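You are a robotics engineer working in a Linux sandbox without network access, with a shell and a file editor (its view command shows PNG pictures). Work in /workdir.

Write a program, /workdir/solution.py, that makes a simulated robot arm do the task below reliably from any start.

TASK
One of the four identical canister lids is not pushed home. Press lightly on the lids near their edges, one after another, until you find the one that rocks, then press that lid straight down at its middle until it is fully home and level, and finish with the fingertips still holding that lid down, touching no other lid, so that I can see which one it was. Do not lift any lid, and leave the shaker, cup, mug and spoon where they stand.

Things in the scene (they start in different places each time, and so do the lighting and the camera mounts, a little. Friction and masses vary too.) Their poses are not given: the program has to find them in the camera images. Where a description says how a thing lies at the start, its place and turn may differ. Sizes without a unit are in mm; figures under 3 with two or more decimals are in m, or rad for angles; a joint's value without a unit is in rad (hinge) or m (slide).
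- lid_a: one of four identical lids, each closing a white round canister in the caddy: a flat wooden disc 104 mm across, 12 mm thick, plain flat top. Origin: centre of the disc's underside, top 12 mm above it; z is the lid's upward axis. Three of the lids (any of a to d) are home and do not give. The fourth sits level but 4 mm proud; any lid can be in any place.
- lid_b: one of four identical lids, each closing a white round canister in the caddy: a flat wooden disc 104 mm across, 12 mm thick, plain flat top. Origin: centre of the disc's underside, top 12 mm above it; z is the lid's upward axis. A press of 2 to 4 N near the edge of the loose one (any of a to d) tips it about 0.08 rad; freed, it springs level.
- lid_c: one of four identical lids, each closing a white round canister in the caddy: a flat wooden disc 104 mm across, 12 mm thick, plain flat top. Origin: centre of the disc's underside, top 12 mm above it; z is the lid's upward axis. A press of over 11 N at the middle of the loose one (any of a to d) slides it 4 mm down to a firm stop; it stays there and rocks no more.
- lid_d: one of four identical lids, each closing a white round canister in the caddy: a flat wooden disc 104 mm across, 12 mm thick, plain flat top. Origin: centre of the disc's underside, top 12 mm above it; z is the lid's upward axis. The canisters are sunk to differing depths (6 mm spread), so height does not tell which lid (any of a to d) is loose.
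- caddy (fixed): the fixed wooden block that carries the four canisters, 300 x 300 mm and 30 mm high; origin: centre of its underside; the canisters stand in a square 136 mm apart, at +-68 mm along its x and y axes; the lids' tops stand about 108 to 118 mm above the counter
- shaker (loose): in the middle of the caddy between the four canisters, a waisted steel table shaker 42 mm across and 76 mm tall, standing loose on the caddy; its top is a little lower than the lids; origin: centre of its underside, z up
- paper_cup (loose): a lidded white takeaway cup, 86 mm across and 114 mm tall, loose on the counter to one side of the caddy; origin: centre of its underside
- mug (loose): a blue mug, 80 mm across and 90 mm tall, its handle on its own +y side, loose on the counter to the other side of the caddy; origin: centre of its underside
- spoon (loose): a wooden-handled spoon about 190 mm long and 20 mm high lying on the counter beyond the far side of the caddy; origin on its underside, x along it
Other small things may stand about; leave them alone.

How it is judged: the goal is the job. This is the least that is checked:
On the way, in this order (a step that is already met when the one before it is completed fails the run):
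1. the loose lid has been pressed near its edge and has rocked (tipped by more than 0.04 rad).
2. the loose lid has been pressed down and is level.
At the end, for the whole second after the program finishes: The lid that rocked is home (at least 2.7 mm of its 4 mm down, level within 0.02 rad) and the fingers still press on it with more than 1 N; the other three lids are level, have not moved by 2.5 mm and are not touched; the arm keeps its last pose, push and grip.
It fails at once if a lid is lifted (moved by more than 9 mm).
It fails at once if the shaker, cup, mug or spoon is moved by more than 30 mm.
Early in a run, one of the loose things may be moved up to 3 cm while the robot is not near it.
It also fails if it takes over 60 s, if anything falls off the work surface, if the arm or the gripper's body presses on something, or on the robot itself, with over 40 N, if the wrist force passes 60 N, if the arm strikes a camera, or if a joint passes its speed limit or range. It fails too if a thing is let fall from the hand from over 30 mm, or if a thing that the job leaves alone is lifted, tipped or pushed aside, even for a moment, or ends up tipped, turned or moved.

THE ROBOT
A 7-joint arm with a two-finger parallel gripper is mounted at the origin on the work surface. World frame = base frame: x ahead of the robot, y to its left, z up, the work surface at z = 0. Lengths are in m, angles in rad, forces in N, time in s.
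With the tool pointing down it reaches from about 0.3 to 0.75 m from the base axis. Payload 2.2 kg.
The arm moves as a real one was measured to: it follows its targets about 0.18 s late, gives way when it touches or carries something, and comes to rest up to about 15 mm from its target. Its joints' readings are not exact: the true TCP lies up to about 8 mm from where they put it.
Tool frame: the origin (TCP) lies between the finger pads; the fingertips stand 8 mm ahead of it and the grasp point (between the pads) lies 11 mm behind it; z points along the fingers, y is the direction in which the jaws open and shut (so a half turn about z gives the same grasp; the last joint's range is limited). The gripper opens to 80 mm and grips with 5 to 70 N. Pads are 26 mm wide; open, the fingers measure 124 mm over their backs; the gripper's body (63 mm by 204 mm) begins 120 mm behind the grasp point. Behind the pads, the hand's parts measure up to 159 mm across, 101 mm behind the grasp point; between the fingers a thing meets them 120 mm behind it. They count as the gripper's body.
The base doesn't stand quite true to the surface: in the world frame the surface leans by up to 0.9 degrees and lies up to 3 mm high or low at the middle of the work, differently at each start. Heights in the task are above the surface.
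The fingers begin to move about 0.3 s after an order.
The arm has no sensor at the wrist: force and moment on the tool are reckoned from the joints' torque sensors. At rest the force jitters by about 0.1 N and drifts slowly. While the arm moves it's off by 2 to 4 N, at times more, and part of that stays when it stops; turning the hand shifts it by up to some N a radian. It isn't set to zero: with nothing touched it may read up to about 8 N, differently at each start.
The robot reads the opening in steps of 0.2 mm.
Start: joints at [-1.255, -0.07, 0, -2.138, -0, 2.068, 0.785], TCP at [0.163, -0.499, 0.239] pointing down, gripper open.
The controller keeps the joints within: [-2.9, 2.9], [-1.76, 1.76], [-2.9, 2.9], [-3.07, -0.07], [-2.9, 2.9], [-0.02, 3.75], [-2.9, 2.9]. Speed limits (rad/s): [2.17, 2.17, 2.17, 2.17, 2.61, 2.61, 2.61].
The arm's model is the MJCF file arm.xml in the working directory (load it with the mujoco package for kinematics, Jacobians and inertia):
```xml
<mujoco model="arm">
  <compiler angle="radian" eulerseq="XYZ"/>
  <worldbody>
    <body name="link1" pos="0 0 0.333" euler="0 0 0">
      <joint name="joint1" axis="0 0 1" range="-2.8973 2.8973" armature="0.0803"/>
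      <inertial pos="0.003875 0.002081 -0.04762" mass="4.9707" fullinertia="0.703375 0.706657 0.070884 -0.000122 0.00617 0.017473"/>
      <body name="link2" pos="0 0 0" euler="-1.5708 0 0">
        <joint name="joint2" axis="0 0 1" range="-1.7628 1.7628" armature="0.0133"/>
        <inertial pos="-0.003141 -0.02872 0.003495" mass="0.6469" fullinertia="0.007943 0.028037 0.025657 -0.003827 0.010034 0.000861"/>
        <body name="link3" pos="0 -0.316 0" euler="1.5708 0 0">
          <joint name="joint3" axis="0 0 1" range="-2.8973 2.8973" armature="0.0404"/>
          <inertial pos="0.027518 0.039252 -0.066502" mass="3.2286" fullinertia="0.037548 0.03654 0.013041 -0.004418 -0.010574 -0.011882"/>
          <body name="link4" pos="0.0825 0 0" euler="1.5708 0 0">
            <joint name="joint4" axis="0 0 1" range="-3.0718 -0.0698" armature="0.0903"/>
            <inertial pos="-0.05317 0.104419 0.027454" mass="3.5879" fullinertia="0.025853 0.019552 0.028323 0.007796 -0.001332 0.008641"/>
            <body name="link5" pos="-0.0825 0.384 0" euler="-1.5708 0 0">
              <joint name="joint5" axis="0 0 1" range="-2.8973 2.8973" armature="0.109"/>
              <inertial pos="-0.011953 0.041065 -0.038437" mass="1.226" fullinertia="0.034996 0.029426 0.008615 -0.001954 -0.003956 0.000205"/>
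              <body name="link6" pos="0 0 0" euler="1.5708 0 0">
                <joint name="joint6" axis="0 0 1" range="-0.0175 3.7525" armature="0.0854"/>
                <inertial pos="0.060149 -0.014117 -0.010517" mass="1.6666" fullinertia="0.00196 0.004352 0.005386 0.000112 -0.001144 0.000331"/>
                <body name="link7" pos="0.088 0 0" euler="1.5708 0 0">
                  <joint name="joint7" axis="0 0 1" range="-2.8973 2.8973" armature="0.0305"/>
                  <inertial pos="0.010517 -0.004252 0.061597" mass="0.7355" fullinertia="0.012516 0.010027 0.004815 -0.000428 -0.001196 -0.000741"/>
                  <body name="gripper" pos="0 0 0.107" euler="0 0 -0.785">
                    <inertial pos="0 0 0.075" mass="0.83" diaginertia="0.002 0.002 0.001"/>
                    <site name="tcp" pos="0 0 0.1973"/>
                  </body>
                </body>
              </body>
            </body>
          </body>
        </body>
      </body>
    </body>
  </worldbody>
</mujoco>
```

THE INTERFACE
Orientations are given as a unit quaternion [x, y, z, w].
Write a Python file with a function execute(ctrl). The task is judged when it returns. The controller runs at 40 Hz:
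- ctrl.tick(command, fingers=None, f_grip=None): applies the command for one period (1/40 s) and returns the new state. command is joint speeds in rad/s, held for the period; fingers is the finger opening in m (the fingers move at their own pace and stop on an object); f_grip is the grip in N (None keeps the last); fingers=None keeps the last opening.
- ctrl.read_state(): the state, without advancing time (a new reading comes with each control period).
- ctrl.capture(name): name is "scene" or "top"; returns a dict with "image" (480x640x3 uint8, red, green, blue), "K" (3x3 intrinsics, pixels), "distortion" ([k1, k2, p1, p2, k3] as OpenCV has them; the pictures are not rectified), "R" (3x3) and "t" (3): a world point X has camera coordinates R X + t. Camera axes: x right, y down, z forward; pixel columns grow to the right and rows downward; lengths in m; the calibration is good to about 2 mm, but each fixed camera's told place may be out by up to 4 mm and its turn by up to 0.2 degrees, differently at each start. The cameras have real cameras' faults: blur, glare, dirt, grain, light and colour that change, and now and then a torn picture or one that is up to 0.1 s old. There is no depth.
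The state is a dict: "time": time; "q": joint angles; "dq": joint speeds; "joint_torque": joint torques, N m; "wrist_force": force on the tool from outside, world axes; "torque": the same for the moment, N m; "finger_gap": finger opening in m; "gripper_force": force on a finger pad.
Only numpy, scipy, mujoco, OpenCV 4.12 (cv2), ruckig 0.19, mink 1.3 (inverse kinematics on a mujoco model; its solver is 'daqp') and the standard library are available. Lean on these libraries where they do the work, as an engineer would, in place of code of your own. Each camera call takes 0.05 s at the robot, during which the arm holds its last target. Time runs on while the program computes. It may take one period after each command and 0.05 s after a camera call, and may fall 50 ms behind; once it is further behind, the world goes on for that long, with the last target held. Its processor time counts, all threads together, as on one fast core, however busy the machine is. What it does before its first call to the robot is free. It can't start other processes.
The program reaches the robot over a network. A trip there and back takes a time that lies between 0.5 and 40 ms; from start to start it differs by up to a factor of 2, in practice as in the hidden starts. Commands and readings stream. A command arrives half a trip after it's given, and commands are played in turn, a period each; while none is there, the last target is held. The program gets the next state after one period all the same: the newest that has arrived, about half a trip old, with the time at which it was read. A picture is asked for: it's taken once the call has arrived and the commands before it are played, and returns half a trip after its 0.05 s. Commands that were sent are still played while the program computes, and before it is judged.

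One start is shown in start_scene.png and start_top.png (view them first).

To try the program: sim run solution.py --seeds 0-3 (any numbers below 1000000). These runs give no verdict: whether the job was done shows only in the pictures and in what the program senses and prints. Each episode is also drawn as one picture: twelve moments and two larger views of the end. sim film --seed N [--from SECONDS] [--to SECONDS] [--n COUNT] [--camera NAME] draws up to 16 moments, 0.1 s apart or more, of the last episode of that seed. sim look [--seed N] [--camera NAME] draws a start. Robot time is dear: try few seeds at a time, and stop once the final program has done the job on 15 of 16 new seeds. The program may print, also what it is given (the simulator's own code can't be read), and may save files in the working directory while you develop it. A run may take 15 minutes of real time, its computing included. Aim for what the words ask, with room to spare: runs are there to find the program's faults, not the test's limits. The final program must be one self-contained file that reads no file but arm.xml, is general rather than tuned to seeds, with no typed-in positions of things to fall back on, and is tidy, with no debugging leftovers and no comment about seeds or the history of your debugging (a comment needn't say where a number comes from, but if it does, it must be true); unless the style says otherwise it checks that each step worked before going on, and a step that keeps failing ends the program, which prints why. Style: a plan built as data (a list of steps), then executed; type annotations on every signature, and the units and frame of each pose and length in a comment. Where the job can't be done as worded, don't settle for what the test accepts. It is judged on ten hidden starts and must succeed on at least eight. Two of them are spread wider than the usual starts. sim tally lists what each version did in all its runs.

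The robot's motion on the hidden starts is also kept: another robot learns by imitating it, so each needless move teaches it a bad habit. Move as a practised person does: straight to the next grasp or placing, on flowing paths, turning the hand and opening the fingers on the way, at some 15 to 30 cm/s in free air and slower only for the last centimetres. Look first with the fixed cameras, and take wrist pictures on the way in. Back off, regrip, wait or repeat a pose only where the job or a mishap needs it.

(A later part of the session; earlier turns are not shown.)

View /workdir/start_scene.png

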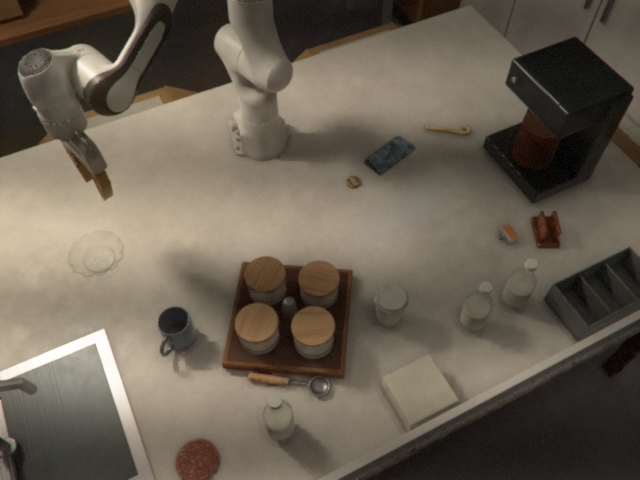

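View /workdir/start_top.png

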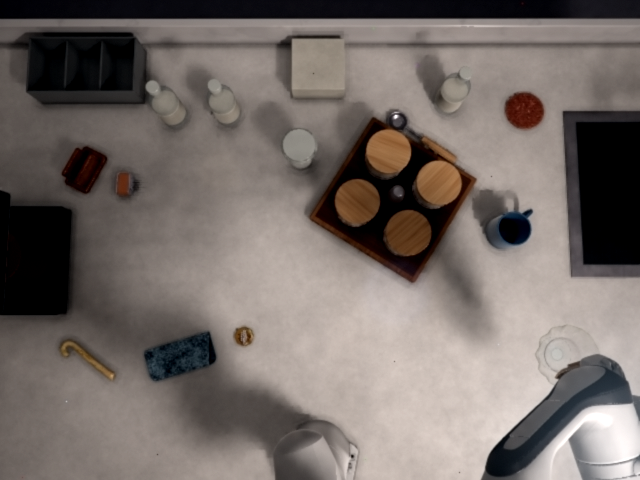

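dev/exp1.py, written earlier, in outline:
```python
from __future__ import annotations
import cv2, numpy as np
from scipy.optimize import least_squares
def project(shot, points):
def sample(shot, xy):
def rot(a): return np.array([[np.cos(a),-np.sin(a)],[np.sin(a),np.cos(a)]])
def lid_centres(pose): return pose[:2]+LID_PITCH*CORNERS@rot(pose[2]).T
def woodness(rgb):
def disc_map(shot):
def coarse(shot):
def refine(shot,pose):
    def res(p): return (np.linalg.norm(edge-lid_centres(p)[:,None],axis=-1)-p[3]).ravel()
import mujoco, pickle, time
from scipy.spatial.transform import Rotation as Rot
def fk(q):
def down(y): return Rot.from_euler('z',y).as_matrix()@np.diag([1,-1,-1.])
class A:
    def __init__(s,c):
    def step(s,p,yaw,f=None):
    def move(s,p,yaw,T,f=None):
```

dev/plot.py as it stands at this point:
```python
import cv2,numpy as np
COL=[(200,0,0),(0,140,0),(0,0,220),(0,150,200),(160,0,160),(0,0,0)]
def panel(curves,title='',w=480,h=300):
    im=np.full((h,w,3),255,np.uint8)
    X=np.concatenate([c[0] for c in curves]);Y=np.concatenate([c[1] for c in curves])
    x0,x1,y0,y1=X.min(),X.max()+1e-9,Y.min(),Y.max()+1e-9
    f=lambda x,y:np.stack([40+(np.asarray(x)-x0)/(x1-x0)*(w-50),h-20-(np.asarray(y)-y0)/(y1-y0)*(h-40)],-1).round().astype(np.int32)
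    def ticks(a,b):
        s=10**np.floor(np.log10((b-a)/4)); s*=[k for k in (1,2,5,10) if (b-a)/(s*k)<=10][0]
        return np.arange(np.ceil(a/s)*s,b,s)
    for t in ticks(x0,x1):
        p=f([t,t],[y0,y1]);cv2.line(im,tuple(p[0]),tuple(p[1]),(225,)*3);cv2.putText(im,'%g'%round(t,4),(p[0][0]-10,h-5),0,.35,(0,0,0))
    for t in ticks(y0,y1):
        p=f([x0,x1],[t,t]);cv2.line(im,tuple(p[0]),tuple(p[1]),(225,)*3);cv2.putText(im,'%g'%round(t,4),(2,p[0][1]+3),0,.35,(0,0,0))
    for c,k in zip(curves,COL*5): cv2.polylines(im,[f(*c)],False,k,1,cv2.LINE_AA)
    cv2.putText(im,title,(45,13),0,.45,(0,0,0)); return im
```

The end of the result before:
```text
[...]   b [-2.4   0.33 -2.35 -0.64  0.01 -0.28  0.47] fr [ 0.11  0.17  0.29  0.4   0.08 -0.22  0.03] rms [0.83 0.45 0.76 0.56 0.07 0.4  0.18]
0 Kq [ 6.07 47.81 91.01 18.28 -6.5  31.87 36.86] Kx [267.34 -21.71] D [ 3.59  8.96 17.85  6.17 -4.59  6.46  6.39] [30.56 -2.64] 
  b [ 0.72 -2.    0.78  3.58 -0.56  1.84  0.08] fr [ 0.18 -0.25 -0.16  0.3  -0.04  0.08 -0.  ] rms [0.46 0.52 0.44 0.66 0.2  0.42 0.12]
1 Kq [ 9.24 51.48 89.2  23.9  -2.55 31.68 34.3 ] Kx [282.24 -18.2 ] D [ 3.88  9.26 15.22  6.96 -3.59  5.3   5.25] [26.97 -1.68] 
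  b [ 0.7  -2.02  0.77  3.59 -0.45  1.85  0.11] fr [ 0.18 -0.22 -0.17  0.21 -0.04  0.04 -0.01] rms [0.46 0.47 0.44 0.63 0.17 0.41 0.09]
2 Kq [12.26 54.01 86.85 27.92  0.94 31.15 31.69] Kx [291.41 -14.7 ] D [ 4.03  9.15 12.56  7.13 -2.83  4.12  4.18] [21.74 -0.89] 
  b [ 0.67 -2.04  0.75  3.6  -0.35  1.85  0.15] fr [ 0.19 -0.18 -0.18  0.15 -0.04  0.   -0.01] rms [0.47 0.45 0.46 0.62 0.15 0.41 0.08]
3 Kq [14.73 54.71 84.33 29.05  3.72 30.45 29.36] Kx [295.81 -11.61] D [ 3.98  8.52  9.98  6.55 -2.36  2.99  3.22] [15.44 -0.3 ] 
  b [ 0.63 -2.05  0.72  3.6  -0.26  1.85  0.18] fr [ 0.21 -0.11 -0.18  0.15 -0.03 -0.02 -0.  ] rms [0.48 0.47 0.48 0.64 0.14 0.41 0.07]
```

```bash
cd /workdir; cat > dev/ident.py <<'E'
import pickle,glob,sys; sys.path.insert(0,'dev')
import numpy as np, mujoco
from exp1 import fk,M,D
from plot import *
np.set_printoptions(precision=2,suppress=True,linewidth=160)
Kq=np.array([40,30,50,25,35,25,10.]);Dq=np.array([4,6,5,5,3,2,1.]);Dx=np.array([37,37,37,2,2,2.])
rows=[]
for f in sorted(glob.glob('dev/exp_*.pkl'))[:1]:
  L,shots,pose=pickle.load(open(f,'rb'))
  for kx in (400,750):
    Kx=np.array([kx]*3+[15]*3); T=[];V=[]
    for i,s in enumerate(L):
        if i<5 or i>len(L)-3: continue
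        x,R,J=fk(s['q']); mujoco.mj_forward(M,D); Mm=np.zeros((7,7)); mujoco.mj_fullM(M,D,Mm) if False else None
        a=(L[i+1]['dq']-L[i-1]['dq'])*20; Ma=np.zeros(7); mujoco.mj_mulM(M,D,Ma,a)
        e=L[i-1]['qc']-s['q']; v=s['dq']
        if s['tag'][:4]=='hold' or x[2]<0.128: continue
        T.append(Kq*e+J.T@(Kx*(J@e))-Dq*v-J.T@(Dx*(J@v))-Ma);V.append(v)
    T=np.array(T);V=np.array(V)
    rows.append(np.hstack([panel([(V[:,j],T[:,j])],'j%d kx%d'%(j+1,kx),w=280) for j in range(7)]))
cv2.imwrite('dev/m.png',np.vstack(rows))
E
python3 dev/ident.py
```

View /workdir/dev/m.png

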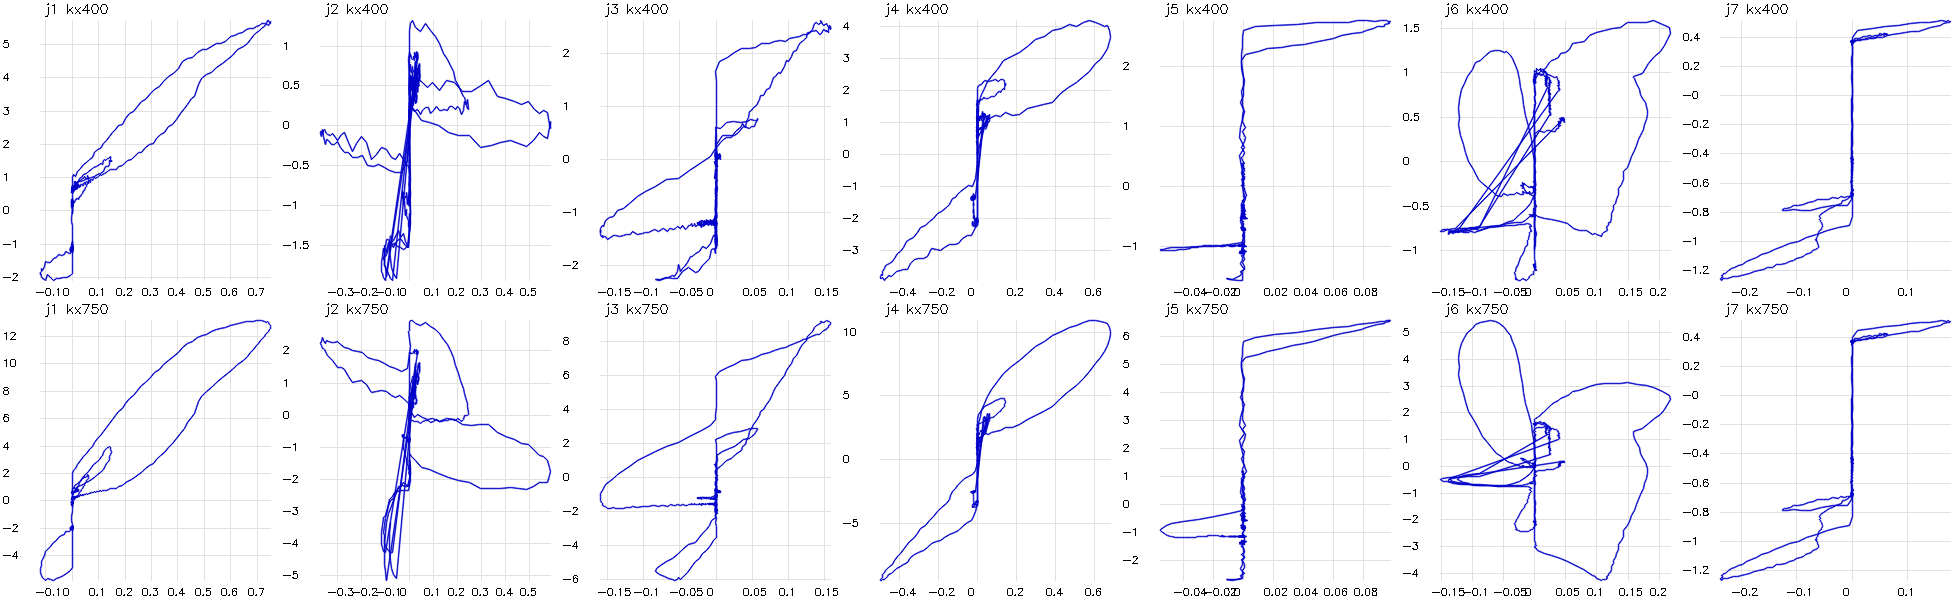

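```bash
cd /workdir; cat > dev/model.py <<'E'
import numpy as np, mujoco
H=1/320
P0=np.array([40,30,50,25,35,25,10, 4,6,5,5,3,2,1, 400,15,37,2, 1,.9,1,1.5,1,.6,.55, 0,0,0,0,0,0,0.])
class Plant:
    def __init__(s,P,q):
        s.m=mujoco.MjModel.from_xml_path('arm.xml'); m=s.m; m.opt.timestep=H; m.opt.gravity[:]=0; m.opt.integrator=3
        m.dof_frictionloss[:]=np.abs(P[18:25]); m.dof_damping[:]=np.abs(P[7:14]); m.dof_solimp[:,:2]=0.9999; m.dof_solref[:,0]=2*H
        s.d=mujoco.MjData(m); s.d.qpos[:]=q; s.P=P; s.J=np.zeros((6,7)); s.K=np.repeat(P[14:16],3); s.B=np.repeat(P[16:18],3); s.F=np.zeros(3)
    def step(s,qc,contact):
        m,d,J=s.m,s.d,s.J
        for i in range(8):
            mujoco.mj_step1(m,d); mujoco.mj_jacSite(m,d,J[:3],J[3:],0)
            e=qc-d.qpos; v=J@d.qvel; w=s.K*(J@e)-s.B*v
            s.F=contact(d.site_xpos[0],v[:3]); w[:3]+=s.F
            d.qfrc_applied[:]=s.P[:7]*e+J.T@w+s.P[25:]
            mujoco.mj_step2(m,d)
E
cat > dev/fit.py <<'E'
import pickle,glob,sys; sys.path.insert(0,'dev')
from model import *
from scipy.optimize import least_squares
from multiprocessing import Pool
np.set_printoptions(precision=2,suppress=True,linewidth=160)
Ls=[pickle.load(open(f,'rb'))[0] for f in sorted(glob.glob('dev/exp_*.pkl'))]
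def roll(P,L,delay=1):
    pl=Plant(P,L[0]['q']); out=[]
    stops=[[s for s in L if s['tag']=='hold%d'%k][-1]['x'][2]+0.0007 for k in range(4)]
    for i,s in enumerate(L):
        z=stops[int(s['tag'][-1])]
        def c(x,v):
            return np.array([-100*v[0],-100*v[1],max(0,1e4*(z-x[2])-50*v[2])]) if x[2]<z else np.zeros(3)
        pl.step(L[max(i-delay,0)]['qc'],c); e=pl.d.qpos-s['q']
        out.append(np.r_[e*0.3,pl.J[:3]@e])
    return np.array(out)*1e3
S=np.r_[np.abs(P0[:25]),np.ones(7)*.3]
def res(u): return np.r_[np.concatenate([roll(P0+u*S,L)[::4].ravel() for L in Ls]),u*4]
if __name__=='__main__':
    pool=Pool(4)
    def jac(u):
        r=pool.map(res,[u]+[u+0.02*e for e in np.eye(len(u))]); return (np.array(r[1:])-r[0]).T/0.02
    f=least_squares(res,np.zeros(len(P0)),jac,max_nfev=8,verbose=1); P=P0+f.x*S; print(P); np.save('dev/P.npy',P)
    for L in Ls: print(roll(P0,L).std(0),roll(P,L).std(0))
E
time OMP_NUM_THREADS=1 python3 dev/fit.py
```

```text
The maximum number of function evaluations is exceeded.
Function evaluations 8, initial cost 2.4096e+04, final cost 1.9812e+03, first-order optimality 1.48e+02.
[ 28.76  18.62  26.02  26.28  38.58  13.39  13.8    5.47   3.6    3.49   6.51   7.19   0.49   2.47 272.98  17.41  42.29   3.18   0.5    0.78   0.4    0.81
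   1.18   0.42   0.6    0.13   0.35   0.32  -0.13  -0.11  -0.14   0.17]
[3.56 1.65 1.28 1.93 0.98 2.43 1.11 2.68 4.24 1.27] [0.36 0.56 0.33 0.53 0.2  1.14 0.62 1.37 0.97 0.96]
[3.85 2.04 1.34 2.44 1.42 2.33 1.33 3.04 4.73 1.26] [0.3  0.71 0.42 0.7  0.47 1.16 0.38 1.43 0.93 0.95]

real	0m44.337s
user	2m18.501s
sys	0m0.532s
```

```bash
cd /workdir; cat > solution.py <<'E'
"""Find the canister lid that rocks, press it home and keep holding it down.

The fixed cameras locate the four lids. The shut fingertips then sink onto the edge of one lid
after another at a slow, steady speed. A home lid stops the compliant arm dead; the loose one
first yields for some millimetres at a reduced speed. That shows in the joint readings far more
clearly than in the force reading, which only serves to limit the press.

Units are m, rad, N and s. Points are in the world (base) frame unless stated otherwise.
"""
from __future__ import annotations

import itertools
from dataclasses import dataclass
from typing import Any, Callable

import cv2
import mink
import mujoco
import numpy as np
import ruckig
from scipy.optimize import least_squares

cv2.setNumThreads(1)

Array = np.ndarray
Shot = dict[str, Any]  # what ctrl.capture returns

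# Scene
LID_RADIUS = 0.052  # m
LID_TOP = 0.113  # m, world z of a lid's top, nominal
LID_OFFSETS = 0.068 * np.array([[1, 1], [-1, 1], [-1, -1], [1, -1]])  # m, caddy frame xy

# Vision
SEARCH_X = (0.20, 0.90)  # m, world x range searched for lids
SEARCH_Y = (-0.55, 0.55)  # m, world y range searched for lids
CELL = 0.004  # m, grid pitch of that search
CAMERA_WEIGHTS = {"top": 0.65, "scene": 0.35}  # the oblique view suffers more from height error
MIN_RIM_SHARE = 0.55  # share of the rim points that must lie on the fitted circles
MAX_DISAGREEMENT = 0.030  # m, between the two cameras' places for a lid

# Arm
PERIOD = 1 / 40  # s
LEAD = 0.13  # s, by which the target runs ahead of the path to make up for the arm's lag
TRIM_GAIN = 3.0  # 1/s, integral feedback against the offset that joint friction leaves
MAX_TRIM = 0.020  # m, per world axis
MAX_JOINT_SPEED = 1.5  # rad/s
TIP_AHEAD = 0.008  # m, tool z of the fingertips
GRIP = 20.0  # N
TRAVEL_LIMITS = (0.27, 0.9, 6.0)  # m/s, m/s^2, m/s^3, horizontal
LIFT_LIMITS = (0.15, 0.9, 8.0)  # m/s, m/s^2, m/s^3, vertical

# Pressing
EDGE_RADIUS = 0.038  # m, from a lid's middle to where its edge is pressed
FIRST_CLEARANCE = 0.020  # m, above the nominal lid top, where the first slow descent begins
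NEXT_CLEARANCE = 0.016  # m, above the mean top of the lids felt so far
MIDDLE_CLEARANCE = 0.008  # m, above the top of the lid that has just been felt
HOP = 0.010  # m, rise of a hop above the start of the slow descent
MAX_DEPTH = 0.018  # m, below the expected lid top, where a descent counts as a miss
TOUCH_SPEED = 0.012  # m/s
SEAT_SPEED = 0.025  # m/s, of the target while the seating force builds up
EDGE_FORCE = 4.5  # N
SEAT_FORCE = 20.0  # N
HOLD_FORCE = 8.0  # N
MIN_ROCK = 0.0012  # m, yield at the edge that marks the loose lid
MIN_SLIDE = 0.0027  # m, descent of the middle that marks it as home
TRIES = 3


class Failure(Exception):
    """A step that cannot be completed; the message says why."""


# ---------------------------------------------------------------------------------- vision

def lid_centres(caddy: Array) -> Array:
    """World xy (m) of the four lids for the caddy pose [world x (m), world y (m), yaw (rad)]."""
    cos, sin = np.cos(caddy[2]), np.sin(caddy[2])
    return caddy[:2] + LID_OFFSETS @ np.array([[cos, sin], [-sin, cos]])


def woodness(shot: Shot, grid: Array) -> Array:
    """How bright and yellow the picture is at an (n, m, 2) grid of world xy (m) at lid height."""
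    cam = np.dstack([grid, np.full(grid.shape[:2], LID_TOP)]) @ shot["R"].T + shot["t"]
    x, y = cam[..., 0] / cam[..., 2], cam[..., 1] / cam[..., 2]
    k1, k2, p1, p2, k3 = shot["distortion"]
    r2 = x * x + y * y
    radial = 1 + r2 * (k1 + r2 * (k2 + r2 * k3))
    k = shot["K"]
    column = k[0, 0] * (x * radial + 2 * p1 * x * y + p2 * (r2 + 2 * x * x)) + k[0, 2]
    row = k[1, 1] * (y * radial + 2 * p2 * x * y + p1 * (r2 + 2 * y * y)) + k[1, 2]
    wood = shot["image"].astype(np.float32) @ np.float32([0.6, 0.6, -1.0])
    return cv2.remap(wood, column.astype(np.float32), row.astype(np.float32), cv2.INTER_LINEAR,
                     borderMode=cv2.BORDER_REPLICATE)


def search_caddy(shot: Shot) -> Array:
    """Coarse caddy pose [world x (m), world y (m), yaw (rad)]: the best square of four discs."""
    xs, ys = np.arange(*SEARCH_X, CELL), np.arange(*SEARCH_Y, CELL)
    wood = cv2.GaussianBlur(woodness(shot, np.dstack(np.meshgrid(xs, ys, indexing="ij"))), (0, 0), 0.8)
    along_x, along_y = np.gradient(wood)
    strength = np.hypot(along_x, along_y) + 3.0  # an edge's direction counts, its contrast hardly
    half = int(LID_RADIUS / CELL) + 3
    u, v = np.mgrid[-half:half + 1, -half:half + 1].astype(np.float32)
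    radius = np.hypot(u, v) + 1e-6
    ring = np.exp(-0.5 * ((radius - LID_RADIUS / CELL) / 0.8) ** 2) / radius
    discs = -cv2.filter2D(along_x / strength, -1, ring * u) - cv2.filter2D(along_y / strength, -1, ring * v)

    pad = int(np.linalg.norm(LID_OFFSETS[0]) / CELL) + 1
    discs = np.pad(discs, pad)
    yaws = np.radians(np.arange(-45, 45, 2))
    scores = np.zeros((len(yaws), len(xs), len(ys)), np.float32)
    for score, yaw in zip(scores, yaws):
        for i, j in np.round(lid_centres(np.array([0, 0, yaw])) / CELL).astype(int) + pad:
            score += discs[i:i + len(xs), j:j + len(ys)]
    turn, i, j = np.unravel_index(scores.argmax(), scores.shape)
    return np.array([xs[i], ys[j], yaws[turn]])


def fit_lids(shot: Shot) -> Array | None:
    """World xy (m) of the four lids, fitted to their rims; None if the rims do not bear it out."""
    coarse = search_caddy(shot)
    angles = np.linspace(0, 2 * np.pi, 48, endpoint=False)
    spokes = np.column_stack([np.cos(angles), np.sin(angles)])
    radii = LID_RADIUS + np.linspace(-0.010, 0.010, 41)
    rays = (lid_centres(coarse)[:, None, None] + spokes[:, None] * radii[:, None]).reshape(-1, len(radii), 2)
    slope = np.gradient(cv2.GaussianBlur(woodness(shot, rays), (9, 1), 2.0), axis=1)
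    rims = rays[np.arange(len(rays)), slope.argmin(axis=1)].reshape(4, -1, 2)

    def off_rim(caddy: Array) -> Array:
        return np.linalg.norm(rims - lid_centres(caddy)[:, None], axis=-1).ravel() - LID_RADIUS

    fit = least_squares(off_rim, coarse, loss="soft_l1", f_scale=0.001)
    return lid_centres(fit.x) if np.mean(np.abs(fit.fun) < 0.0025) >= MIN_RIM_SHARE else None


def locate_lids(ctrl: Any) -> Array:
    """World xy (m) of the four lids from both fixed cameras, or from one if the other is blind."""
    seen: dict[str, Array] = {}
    for _ in range(TRIES):
        for name in CAMERA_WEIGHTS:
            if name not in seen and (lids := fit_lids(ctrl.capture(name))) is not None:
                seen[name] = lids
        if len(seen) == 2:
            gaps = np.linalg.norm(seen["top"][:, None] - seen["scene"], axis=-1)
            if gaps.min(axis=1).max() < MAX_DISAGREEMENT:
                return CAMERA_WEIGHTS["top"] * seen["top"] + CAMERA_WEIGHTS["scene"] * seen["scene"][gaps.argmin(axis=1)]
            seen.clear()
    if not seen:
        raise Failure("the cameras do not show four lids, or disagree about where they are")
    return next(iter(seen.values()))


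# ---------------------------------------------------------------------------------- motion

def profile(distance: float, limits: tuple[float, float, float], end_speed: float = 0.0) -> Array:
    """Jerk-limited move from rest over a distance (m), as the speed (m/s) in each period."""
    request, path = ruckig.InputParameter(1), ruckig.Trajectory(1)
    request.target_position, request.target_velocity = [distance], [end_speed]
    request.max_velocity, request.max_acceleration, request.max_jerk = ([limit] for limit in limits)
    ruckig.Ruckig(1).calculate(request, path)
    times = np.linspace(0, path.duration, int(np.ceil(path.duration / PERIOD)) + 1)
    return np.diff([path.at_time(time)[0][0] for time in times]) / PERIOD


class Arm:
    """Steers the fingertips, shut and pointing down, and records what they do."""

    def __init__(self, ctrl: Any, model: mujoco.MjModel) -> None:
        self.ctrl = ctrl
        state = ctrl.read_state()
        self.target = mink.Configuration(model, state["q"])
        self.sensed = mink.Configuration(model, state["q"])
        self.pose_task = mink.FrameTask("tcp", "site", position_cost=1.0, orientation_cost=0.5)
        self.elbow_task = mink.PostureTask(model, cost=0.01 * np.eye(7)[2], gain=0.1)
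        self.elbow_task.set_target(state["q"])
        self.limits = [mink.ConfigurationLimit(model)]
        self.times: list[float] = []  # s
        self.heights: list[float] = []  # m, world z of the fingertips
        self.forces: list[float] = []  # N, world z, with the reading's unknown offset
        self.sense(state)
        self.point = self.tip.copy()  # m, world: where the path is now
        self.trim = np.zeros(3)  # m, world: added to the path to give the target
        self.yaw = self.sensed.get_transform_frame_to_world("tcp", "site").rotation().compute_yaw_radians()

    def sense(self, state: dict[str, Any]) -> None:
        """Take in a new reading."""
        self.sensed.update(state["q"])
        tool = self.sensed.get_transform_frame_to_world("tcp", "site")
        self.tip = tool.apply(np.array([0, 0, TIP_AHEAD]))  # m, world
        self.gap = state["finger_gap"]  # m
        self.times.append(state["time"])
        self.heights.append(self.tip[2])
        self.forces.append(state["wrist_force"][2])

    def step(self, velocity: Array, trimmed: tuple[int, int, int]) -> None:
        """Advance one period at a velocity (m/s, world), with feedback on the flagged world axes."""
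        self.trim += TRIM_GAIN * PERIOD * (self.point - self.tip) * trimmed
        self.trim = self.trim.clip(-MAX_TRIM, MAX_TRIM)
        self.point = self.point + velocity * PERIOD
        tcp = self.point + self.trim + LEAD * velocity * [1, 1, 0] + [0, 0, TIP_AHEAD]
        down = mink.SO3.from_rpy_radians(np.pi, 0.0, self.yaw)
        self.pose_task.set_target(mink.SE3.from_rotation_and_translation(down, tcp))
        speeds = mink.solve_ik(self.target, [self.pose_task, self.elbow_task], PERIOD, "daqp", 1e-6,
                               limits=self.limits)
        speeds /= max(1.0, np.abs(speeds).max() / MAX_JOINT_SPEED)
        self.target.integrate_inplace(speeds, PERIOD)
        self.sense(self.ctrl.tick(speeds, fingers=0.0, f_grip=GRIP))

    def swing_to(self, goal: Array, yaw: float) -> None:
        """Rise, cross and come down in one arc, passing goal (m, world) at TOUCH_SPEED.

        On the way the hand turns to yaw (rad, of tool x about world z).
        """
        apex = max(self.point[2], goal[2] + HOP)  # m, world z
        offset = goal[:2] - self.point[:2]  # m, world xy
        distance = max(float(np.linalg.norm(offset)), 1e-6)
        rise = profile(apex - self.point[2], LIFT_LIMITS)
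        cross = profile(distance, TRAVEL_LIMITS)
        fall = profile(goal[2] - apex, LIFT_LIMITS, -TOUCH_SPEED)
        cross_start = int(0.7 * len(rise))  # by then the fingertips are off the lid
        end = max(cross_start + len(cross) + 4, len(rise) + len(fall))
        velocities = np.zeros((end, 3))
        velocities[:len(rise), 2] = rise
        velocities[cross_start:cross_start + len(cross), :2] = np.outer(cross, offset / distance)
        velocities[end - len(fall):, 2] = fall
        turn = yaw - self.yaw
        for velocity in velocities:
            self.yaw += turn * np.linalg.norm(velocity[:2]) * PERIOD / distance
            self.step(velocity, (1, 1, 0))

    def sink_speed(self, periods: int) -> float:
        """Mean downward speed (m/s) of the fingertips over the last periods."""
        span = max(self.times[-1] - self.times[-1 - periods], PERIOD)
        return (self.heights[-1 - periods] - self.heights[-1]) / span
E
cat > dev/tail_exp.py <<'E'

MODEL = mujoco.MjModel.from_xml_path("arm.xml")
def execute(ctrl):
    import pickle,time
    lids=locate_lids(ctrl); a=Arm(ctrl,MODEL); c=lids.mean(0); yaw=np.arctan2(c[1],c[0]); side=np.array([-np.sin(yaw),np.cos(yaw)])
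    order=min(itertools.permutations(range(4)),key=lambda o:np.linalg.norm(np.diff(np.vstack([a.tip[:2],lids[list(o)]]),axis=0),axis=1).sum())
    tops=[]; out=[]
    for i in order:
        xy=lids[i]-np.sign((lids[i]-c)@side)*side*EDGE_RADIUS
        a.swing_to(np.r_[xy,np.mean(tops)+NEXT_CLEARANCE if tops else LID_TOP+FIRST_CLEARANCE],yaw); n=len(a.times)
        while a.tip[2]>0.09:
            a.step(np.array([0,0,-TOUCH_SPEED]),(1,1,0) if a.sink_speed(2)>0.5*TOUCH_SPEED else (0,0,0))
            z=np.array(a.heights[n-10:]);F=np.array(a.forces[n-10:]); b=np.mean(F[z>z[-1]+0.005][-10:])
            if F[-1]-b>EDGE_FORCE and a.sink_speed(6)<0.25*TOUCH_SPEED: break
        v=-np.diff(z)/PERIOD/TOUCH_SPEED; near=z[1:]<z[-1]+0.006
        give=np.sum((v*((v>.2)&(v<.78)&near)))*TOUCH_SPEED*PERIOD
        tops.append(z[-1]); print(i,'give %.2f'%(give*1e3),'top %.4f'%z[-1],'err',np.round((a.tip[:2]-xy)*1e3,1),'t',round(a.times[-1],1))
        if give>MIN_ROCK:
            a.swing_to(np.r_[lids[i],z[-1]+give+MIDDLE_CLEARANCE],yaw); n=len(a.times)
            while a.tip[2]>0.09:
                z=np.array(a.heights[n-10:]);F=np.array(a.forces[n-10:]); b=np.mean(F[:20])
                a.step(np.array([0,0,-TOUCH_SPEED if F[-1]-b<4 else -SEAT_SPEED]),(1,1,0) if F[-1]-b<2 else (0,0,0))
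                if F[-1]-b>SEAT_FORCE+5: break
            print('err',np.round((a.tip[:2]-lids[i])*1e3,1))
            for k in range(10): a.step(np.zeros(3),(0,0,0))
            while a.forces[-1]-b>HOLD_FORCE: a.step(np.array([0,0,SEAT_SPEED]),(0,0,0))
            for k in range(10): a.step(np.zeros(3),(0,0,0))
            break
E
cat > dev/mock.py <<'E'
import sys; sys.path[:0]=['dev','.']
from model import *
Q0=np.array([-1.255,-0.07,0,-2.138,0,2.068,0.785])
class Mock:
    def __init__(s,seed):
        r=s.r=np.random.default_rng(seed); P=np.load('dev/P.npy').copy(); P[18:25]*=r.uniform(.7,1.4,7)
        s.pl=Plant(P,Q0); s.qc=[Q0.copy()]*2; s.t=0
        s.caddy=np.array([r.uniform(.42,.64),r.uniform(-.22,.22),r.uniform(-.7,.7)])
        c,n=np.cos(s.caddy[2]),np.sin(s.caddy[2]); s.lids=s.caddy[:2]+.068*np.array([[1,1],[-1,1],[-1,-1],[1,-1]])@np.array([[c,n],[-n,c]])
        s.top=.108+r.uniform(0,.006,4)+r.normal(0,.004); s.loose=r.integers(4); s.top[s.loose]+=.004
        s.seen=s.lids+r.normal(0,.004,2); s.k=r.uniform(2,4)*.045/.08; s.slide=0; s.fs=r.uniform(8,11); s.bias=r.uniform(-5,5); s.ou=0; s.log=[]; s.tilt=0; s.anchor=None;s.fmax=np.zeros(4); s.rad=[]
        s.pl.step(Q0,lambda x,v:np.zeros(3))
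    def contact(s,x,v):
        d=np.linalg.norm(s.lids-x[:2],axis=1); i=d.argmin(); pen=s.top[i]-(x[2]-.008)-(s.slide if i==s.loose else 0)
        if d[i]>.054 or pen<=0: s.anchor=None; return np.zeros(3)
        kc=2e4; f=kc*pen
        if i==s.loose and s.slide<.004:
            kl=s.k/max(d[i],1e-3)**2; y=min(pen*kc/(kc+kl),.085*d[i]*(1-s.slide/.004)); f=kc*(pen-y); s.tilt=max(s.tilt,y/d[i])
            if f*(1-d[i]/.052)>s.fs: s.slide=min(.004,s.slide+(f*(1-d[i]/.052)-s.fs)/kc)
        if s.anchor is None: s.anchor=x[:2].copy(); s.rad.append(round(d[i]*1e3))
        t=-5e3*(x[:2]-s.anchor); n=np.linalg.norm(t)
        if n>f: t*=f/n; s.anchor=x[:2]+t/5e3
        if d[i]>.02: s.fmax[i]=max(s.fmax[i],f)
        return np.r_[t,max(0,f-(100*v[2] if f>kc*pen*.5 else 0))]
    def read_state(s):
        return dict(time=s.t,q=s.pl.d.qpos+s.r.normal(0,1e-5,7),dq=s.pl.d.qvel.copy(),finger_gap=0.0004,wrist_force=s.pl.F+[0,0,s.bias+s.ou+s.r.normal(0,.1)])
    def tick(s,v,fingers=None,f_grip=None):
        s.qc.append(s.qc[-1]+np.array(v)/40); s.pl.step(s.qc[-2],s.contact); s.t+=1/40
        a=min(1,np.linalg.norm(s.pl.J[:3]@s.pl.d.qvel)/40/.015); s.ou=s.ou*(1-a)+np.sqrt(2*a-a*a)*s.r.normal(0,1.1)
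        s.log.append(np.r_[s.t,s.pl.d.site_xpos[0],s.pl.F]); return s.read_state()
E
cat > dev/t1.py <<'E'
from mock import *
from plot import *
import types
m=types.ModuleType('m'); sys.modules['m']=m; exec(open('solution.py').read()+open('dev/tail_exp.py').read(),m.__dict__)
m.locate_lids=lambda c:c.seen
rows=[]
for seed in range(8):
    c=Mock(seed); print('--',seed,c.loose); m.execute(c); print(c.slide,c.tilt,c.fmax.round(1),c.rad)
    L=np.array(c.log); v=np.gradient(L[:,1:4],axis=0)*40
    if seed<4: rows.append(np.hstack([panel([(L[:,0],np.minimum(L[:,3]*1e3-120,40)),(L[:,0],L[:,6]),(L[:,0],np.clip(-v[:,2]*1e3,-5,30))],w=1200),panel([(L[:,2]*1e3,L[:,3]*1e3)],w=700)]))
cv2.imwrite('dev/m.png',np.vstack(rows))
E
python3 dev/t1.py
```

View /workdir/dev/m.png

```text
-- 0 3
2 give 0.16 top 0.1079 err [ 0.3 -0.1] t 6.2
1 give 0.22 top 0.1028 err [ 1.1 -0.2] t 10.4
0 give 5.60 top 0.1077 err [-2.3 -0.9] t 14.2
err [ 1.7 -0.1]
0 0 [4.9 5.3 4.9 0. ] [37, 39, 40, 3]
-- 1 0
3 give 4.20 top 0.1105 err [-1.6 -0.1] t 6.2
err [2.1 0.1]
0 0 [0.  0.  0.  5.6] [37, 1]
-- 2 0
2 give 0.00 top 0.1122 err [0.3 0. ] t 4.9
3 give 5.50 top 0.1136 err [-2.6  0.2] t 8.8
err [1.8 0.1]
0 0 [0.  0.  4.5 5.1] [36, 36, 3]
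-- 3 3
3 give 2.40 top 0.1079 err [-0.2 -0.1] t 6.2
err [1.8 0.4]
0.004 0.085 [0.  0.  0.  5.6] [37, 2]
-- 4 3
2 give 0.10 top 0.1044 err [ 0.8 -0.2] t 6.4
1 give 0.13 top 0.1046 err [ 0.2 -0. ] t 10.1
0 give 1.78 top 0.1073 err [-1.4 -0. ] t 13.2
err [1.6 0.2]
0 0 [3.6 5.4 4.6 0. ] [45, 32, 31, 9]
-- 5 3
2 give 0.11 top 0.1112 err [ 0.4 -0.1] t 4.9
3 give 2.99 top 0.1148 err [ 0.5 -0.2] t 8.7
err [ 0.5 -0.5]
0.004 0.085 [0.  0.  4.3 5.5] [34, 42, 5]
-- 6 3
3 give 2.60 top 0.1106 err [-1.  -0.7] t 6.1
err [0.9 0.3]
0.004 0.085 [0.  0.  0.  5.5] [43, 6]
-- 7 2
2 give 5.17 top 0.1100 err [-2.1 -2.2] t 6.8
err [0.6 0.5]
0.004 0.085 [0.  0.  6.5 0. ] [37, 7]
numpy/_core/fromnumeric.py:3860: RuntimeWarning: Mean of empty slice.
  return _methods._mean(a, axis=axis, dtype=dtype,
numpy/_core/_methods.py:144: RuntimeWarning: invalid value encountered in scalar divide
  ret = ret.dtype.type(ret / rcount)
```

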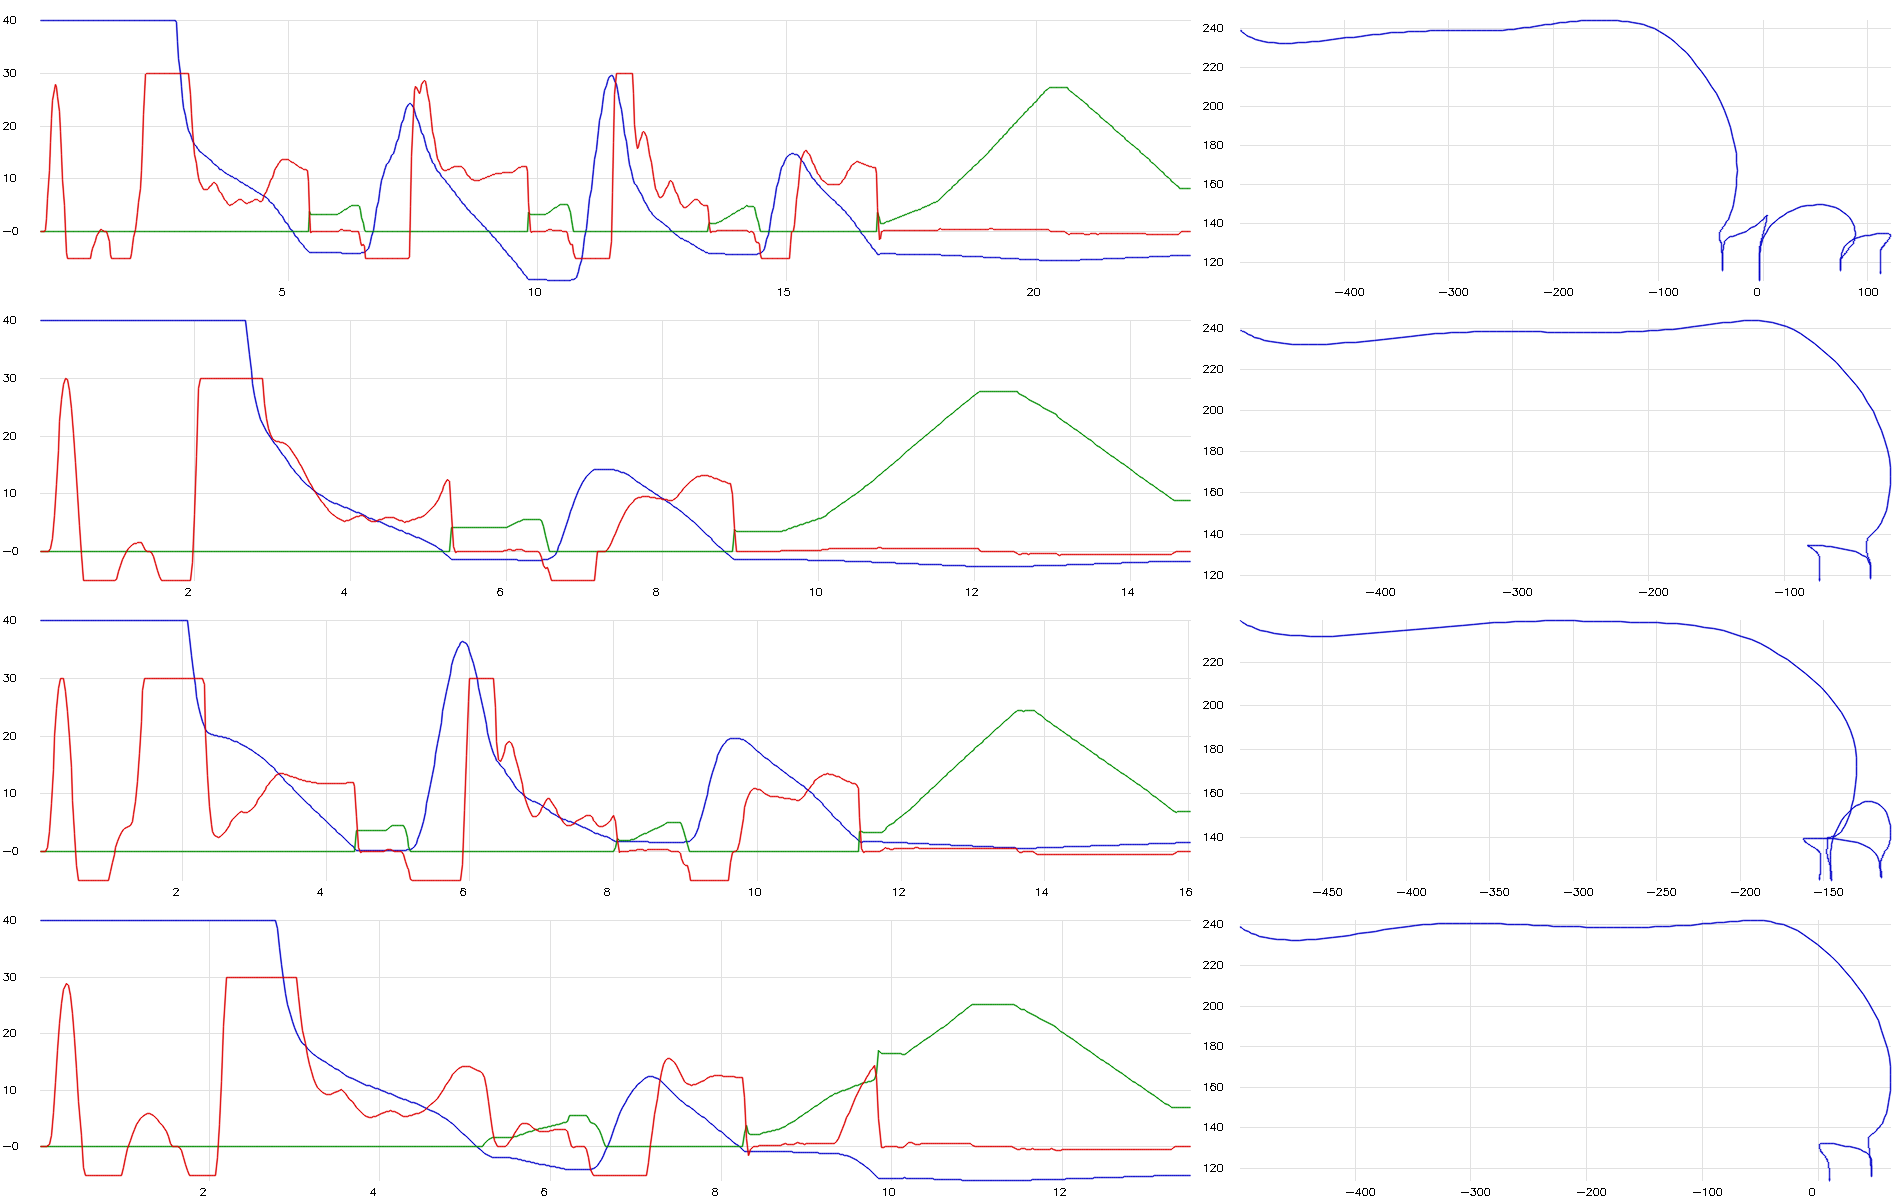

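```bash
cd /workdir; python3 - <<'E'
s=open('solution.py').read()
a=s.index('LEAD = 0.13'); b=s.index('MAX_JOINT_SPEED')
s=s[:a]+'''# The arm's impedance and friction, fitted to recorded motion; per joint, or per world axis
# (three of position, three of rotation) at the TCP.
JOINT_STIFFNESS = np.array([29.0, 19.0, 26.0, 26.0, 39.0, 13.0, 14.0])  # N m/rad
JOINT_DAMPING = np.array([5.5, 3.6, 3.5, 6.5, 7.2, 0.5, 2.5])  # N m s/rad
JOINT_FRICTION = np.array([0.5, 0.8, 0.4, 0.8, 1.2, 0.4, 0.6])  # N m
TOOL_STIFFNESS = np.repeat([273.0, 17.0], 3)  # N/m, N m/rad
TOOL_DAMPING = np.repeat([42.0, 3.2], 3)  # N s/m, N m s/rad
'''+s[b:]
a=s.index('    def step('); b=s.index('    def swing_to')
s=s[:a]+'''    def step(self, velocity: Array) -> None:
        """Advance the path one period at a velocity (m/s, world).

        The joint targets lead the path by just enough to overcome damping and friction. There is
        no position feedback, so that the arm's response to a lid stays plain to read.
        """
        self.point = self.point + velocity * PERIOD
        down = mink.SO3.from_rpy_radians(np.pi, 0.0, self.yaw)
        self.pose_task.set_target(mink.SE3.from_rotation_and_translation(down, self.point + [0, 0, TIP_AHEAD]))
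        speeds = mink.solve_ik(self.path, [self.pose_task, self.elbow_task], PERIOD, "daqp", 1e-6,
                               limits=self.limits)
        self.path.integrate_inplace(speeds, PERIOD)

        jacobian = self.path.get_frame_jacobian("tcp", "site")
        stiffness = np.diag(JOINT_STIFFNESS) + jacobian.T * TOOL_STIFFNESS @ jacobian
        damping = np.diag(JOINT_DAMPING) + jacobian.T * TOOL_DAMPING @ jacobian
        self.friction += 0.35 * (JOINT_FRICTION * np.tanh(speeds / 0.004) - self.friction)
        wanted = self.path.q + np.linalg.solve(stiffness, damping @ speeds + self.friction)
        command = (wanted - self.target) / PERIOD
        command /= max(1.0, np.abs(command).max() / MAX_JOINT_SPEED)
        self.target += command * PERIOD
        self.sense(self.ctrl.tick(command, fingers=0.0, f_grip=GRIP))

'''+s[b:]
s=s.replace('''        self.target = mink.Configuration(model, state["q"])
''','''        self.target = np.array(state["q"])  # rad, the controller's joint targets
        self.friction = np.zeros(7)  # N m, joint friction being made up for
        self.path = mink.Configuration(model, state["q"])
''').replace("        self.trim = np.zeros(3)  # m, world: added to the path to give the target\n","").replace("self.step(velocity, (1, 1, 0))","self.step(velocity)")
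s=s.replace("per joint, or per world axis","per joint, or per tool axis")
open('solution.py','w').write(s)
import re
t=open('dev/tail_exp.py').read()
t=re.sub(r",\(1,1,0\) if .* else \(0,0,0\)\)",")",t).replace(",(0,0,0))",")")
open('dev/tail_exp.py','w').write(t)
E
python3 dev/t1.py
```

View /workdir/dev/m.png

```text
-- 0 3
2 give 3.16 top 0.1079 err [-0.4  3.9] t 5.7
err [ 0.5 -0.2]
0 0 [0.  0.  6.1 0. ] [41, 3]
-- 1 0
3 give 4.45 top 0.1106 err [0.9 4.2] t 5.3
err [ 2.  -0.5]
0 0 [0.  0.  0.  4.8] [41, 2]
-- 2 0
2 give 2.15 top 0.1121 err [0.8 2.9] t 4.5
err [ 0.5 -1.8]
0 0 [0.  0.  6.8 0. ] [39, 4]
-- 3 3
3 give 5.21 top 0.1076 err [0.6 3.7] t 5.7
err [ 2.3 -0.6]
0.004 0.085 [0.  0.  0.  5.5] [40, 3]
-- 4 3
2 give 2.35 top 0.1043 err [-2.1  4.7] t 5.9
err [ 1.6 -1.1]
0 0 [0.  0.  5.4 0. ] [50, 9]
-- 5 3
2 give 2.46 top 0.1112 err [1.8 3.7] t 4.3
err [ 0.2 -1.3]
0 0 [0.  0.  5.1 0. ] [38, 5]
-- 6 3
3 give 6.15 top 0.1102 err [1.2 4.3] t 5.6
err [ 1.4 -0.6]
0.004 0.08500000000000002 [0.  0.  0.  5.6] [47, 5]
-- 7 2
2 give 5.52 top 0.1097 err [0.2 3.6] t 5.7
err [ 0.3 -1.7]
0.004 0.085 [0. 0. 5. 0.] [41, 7]
```

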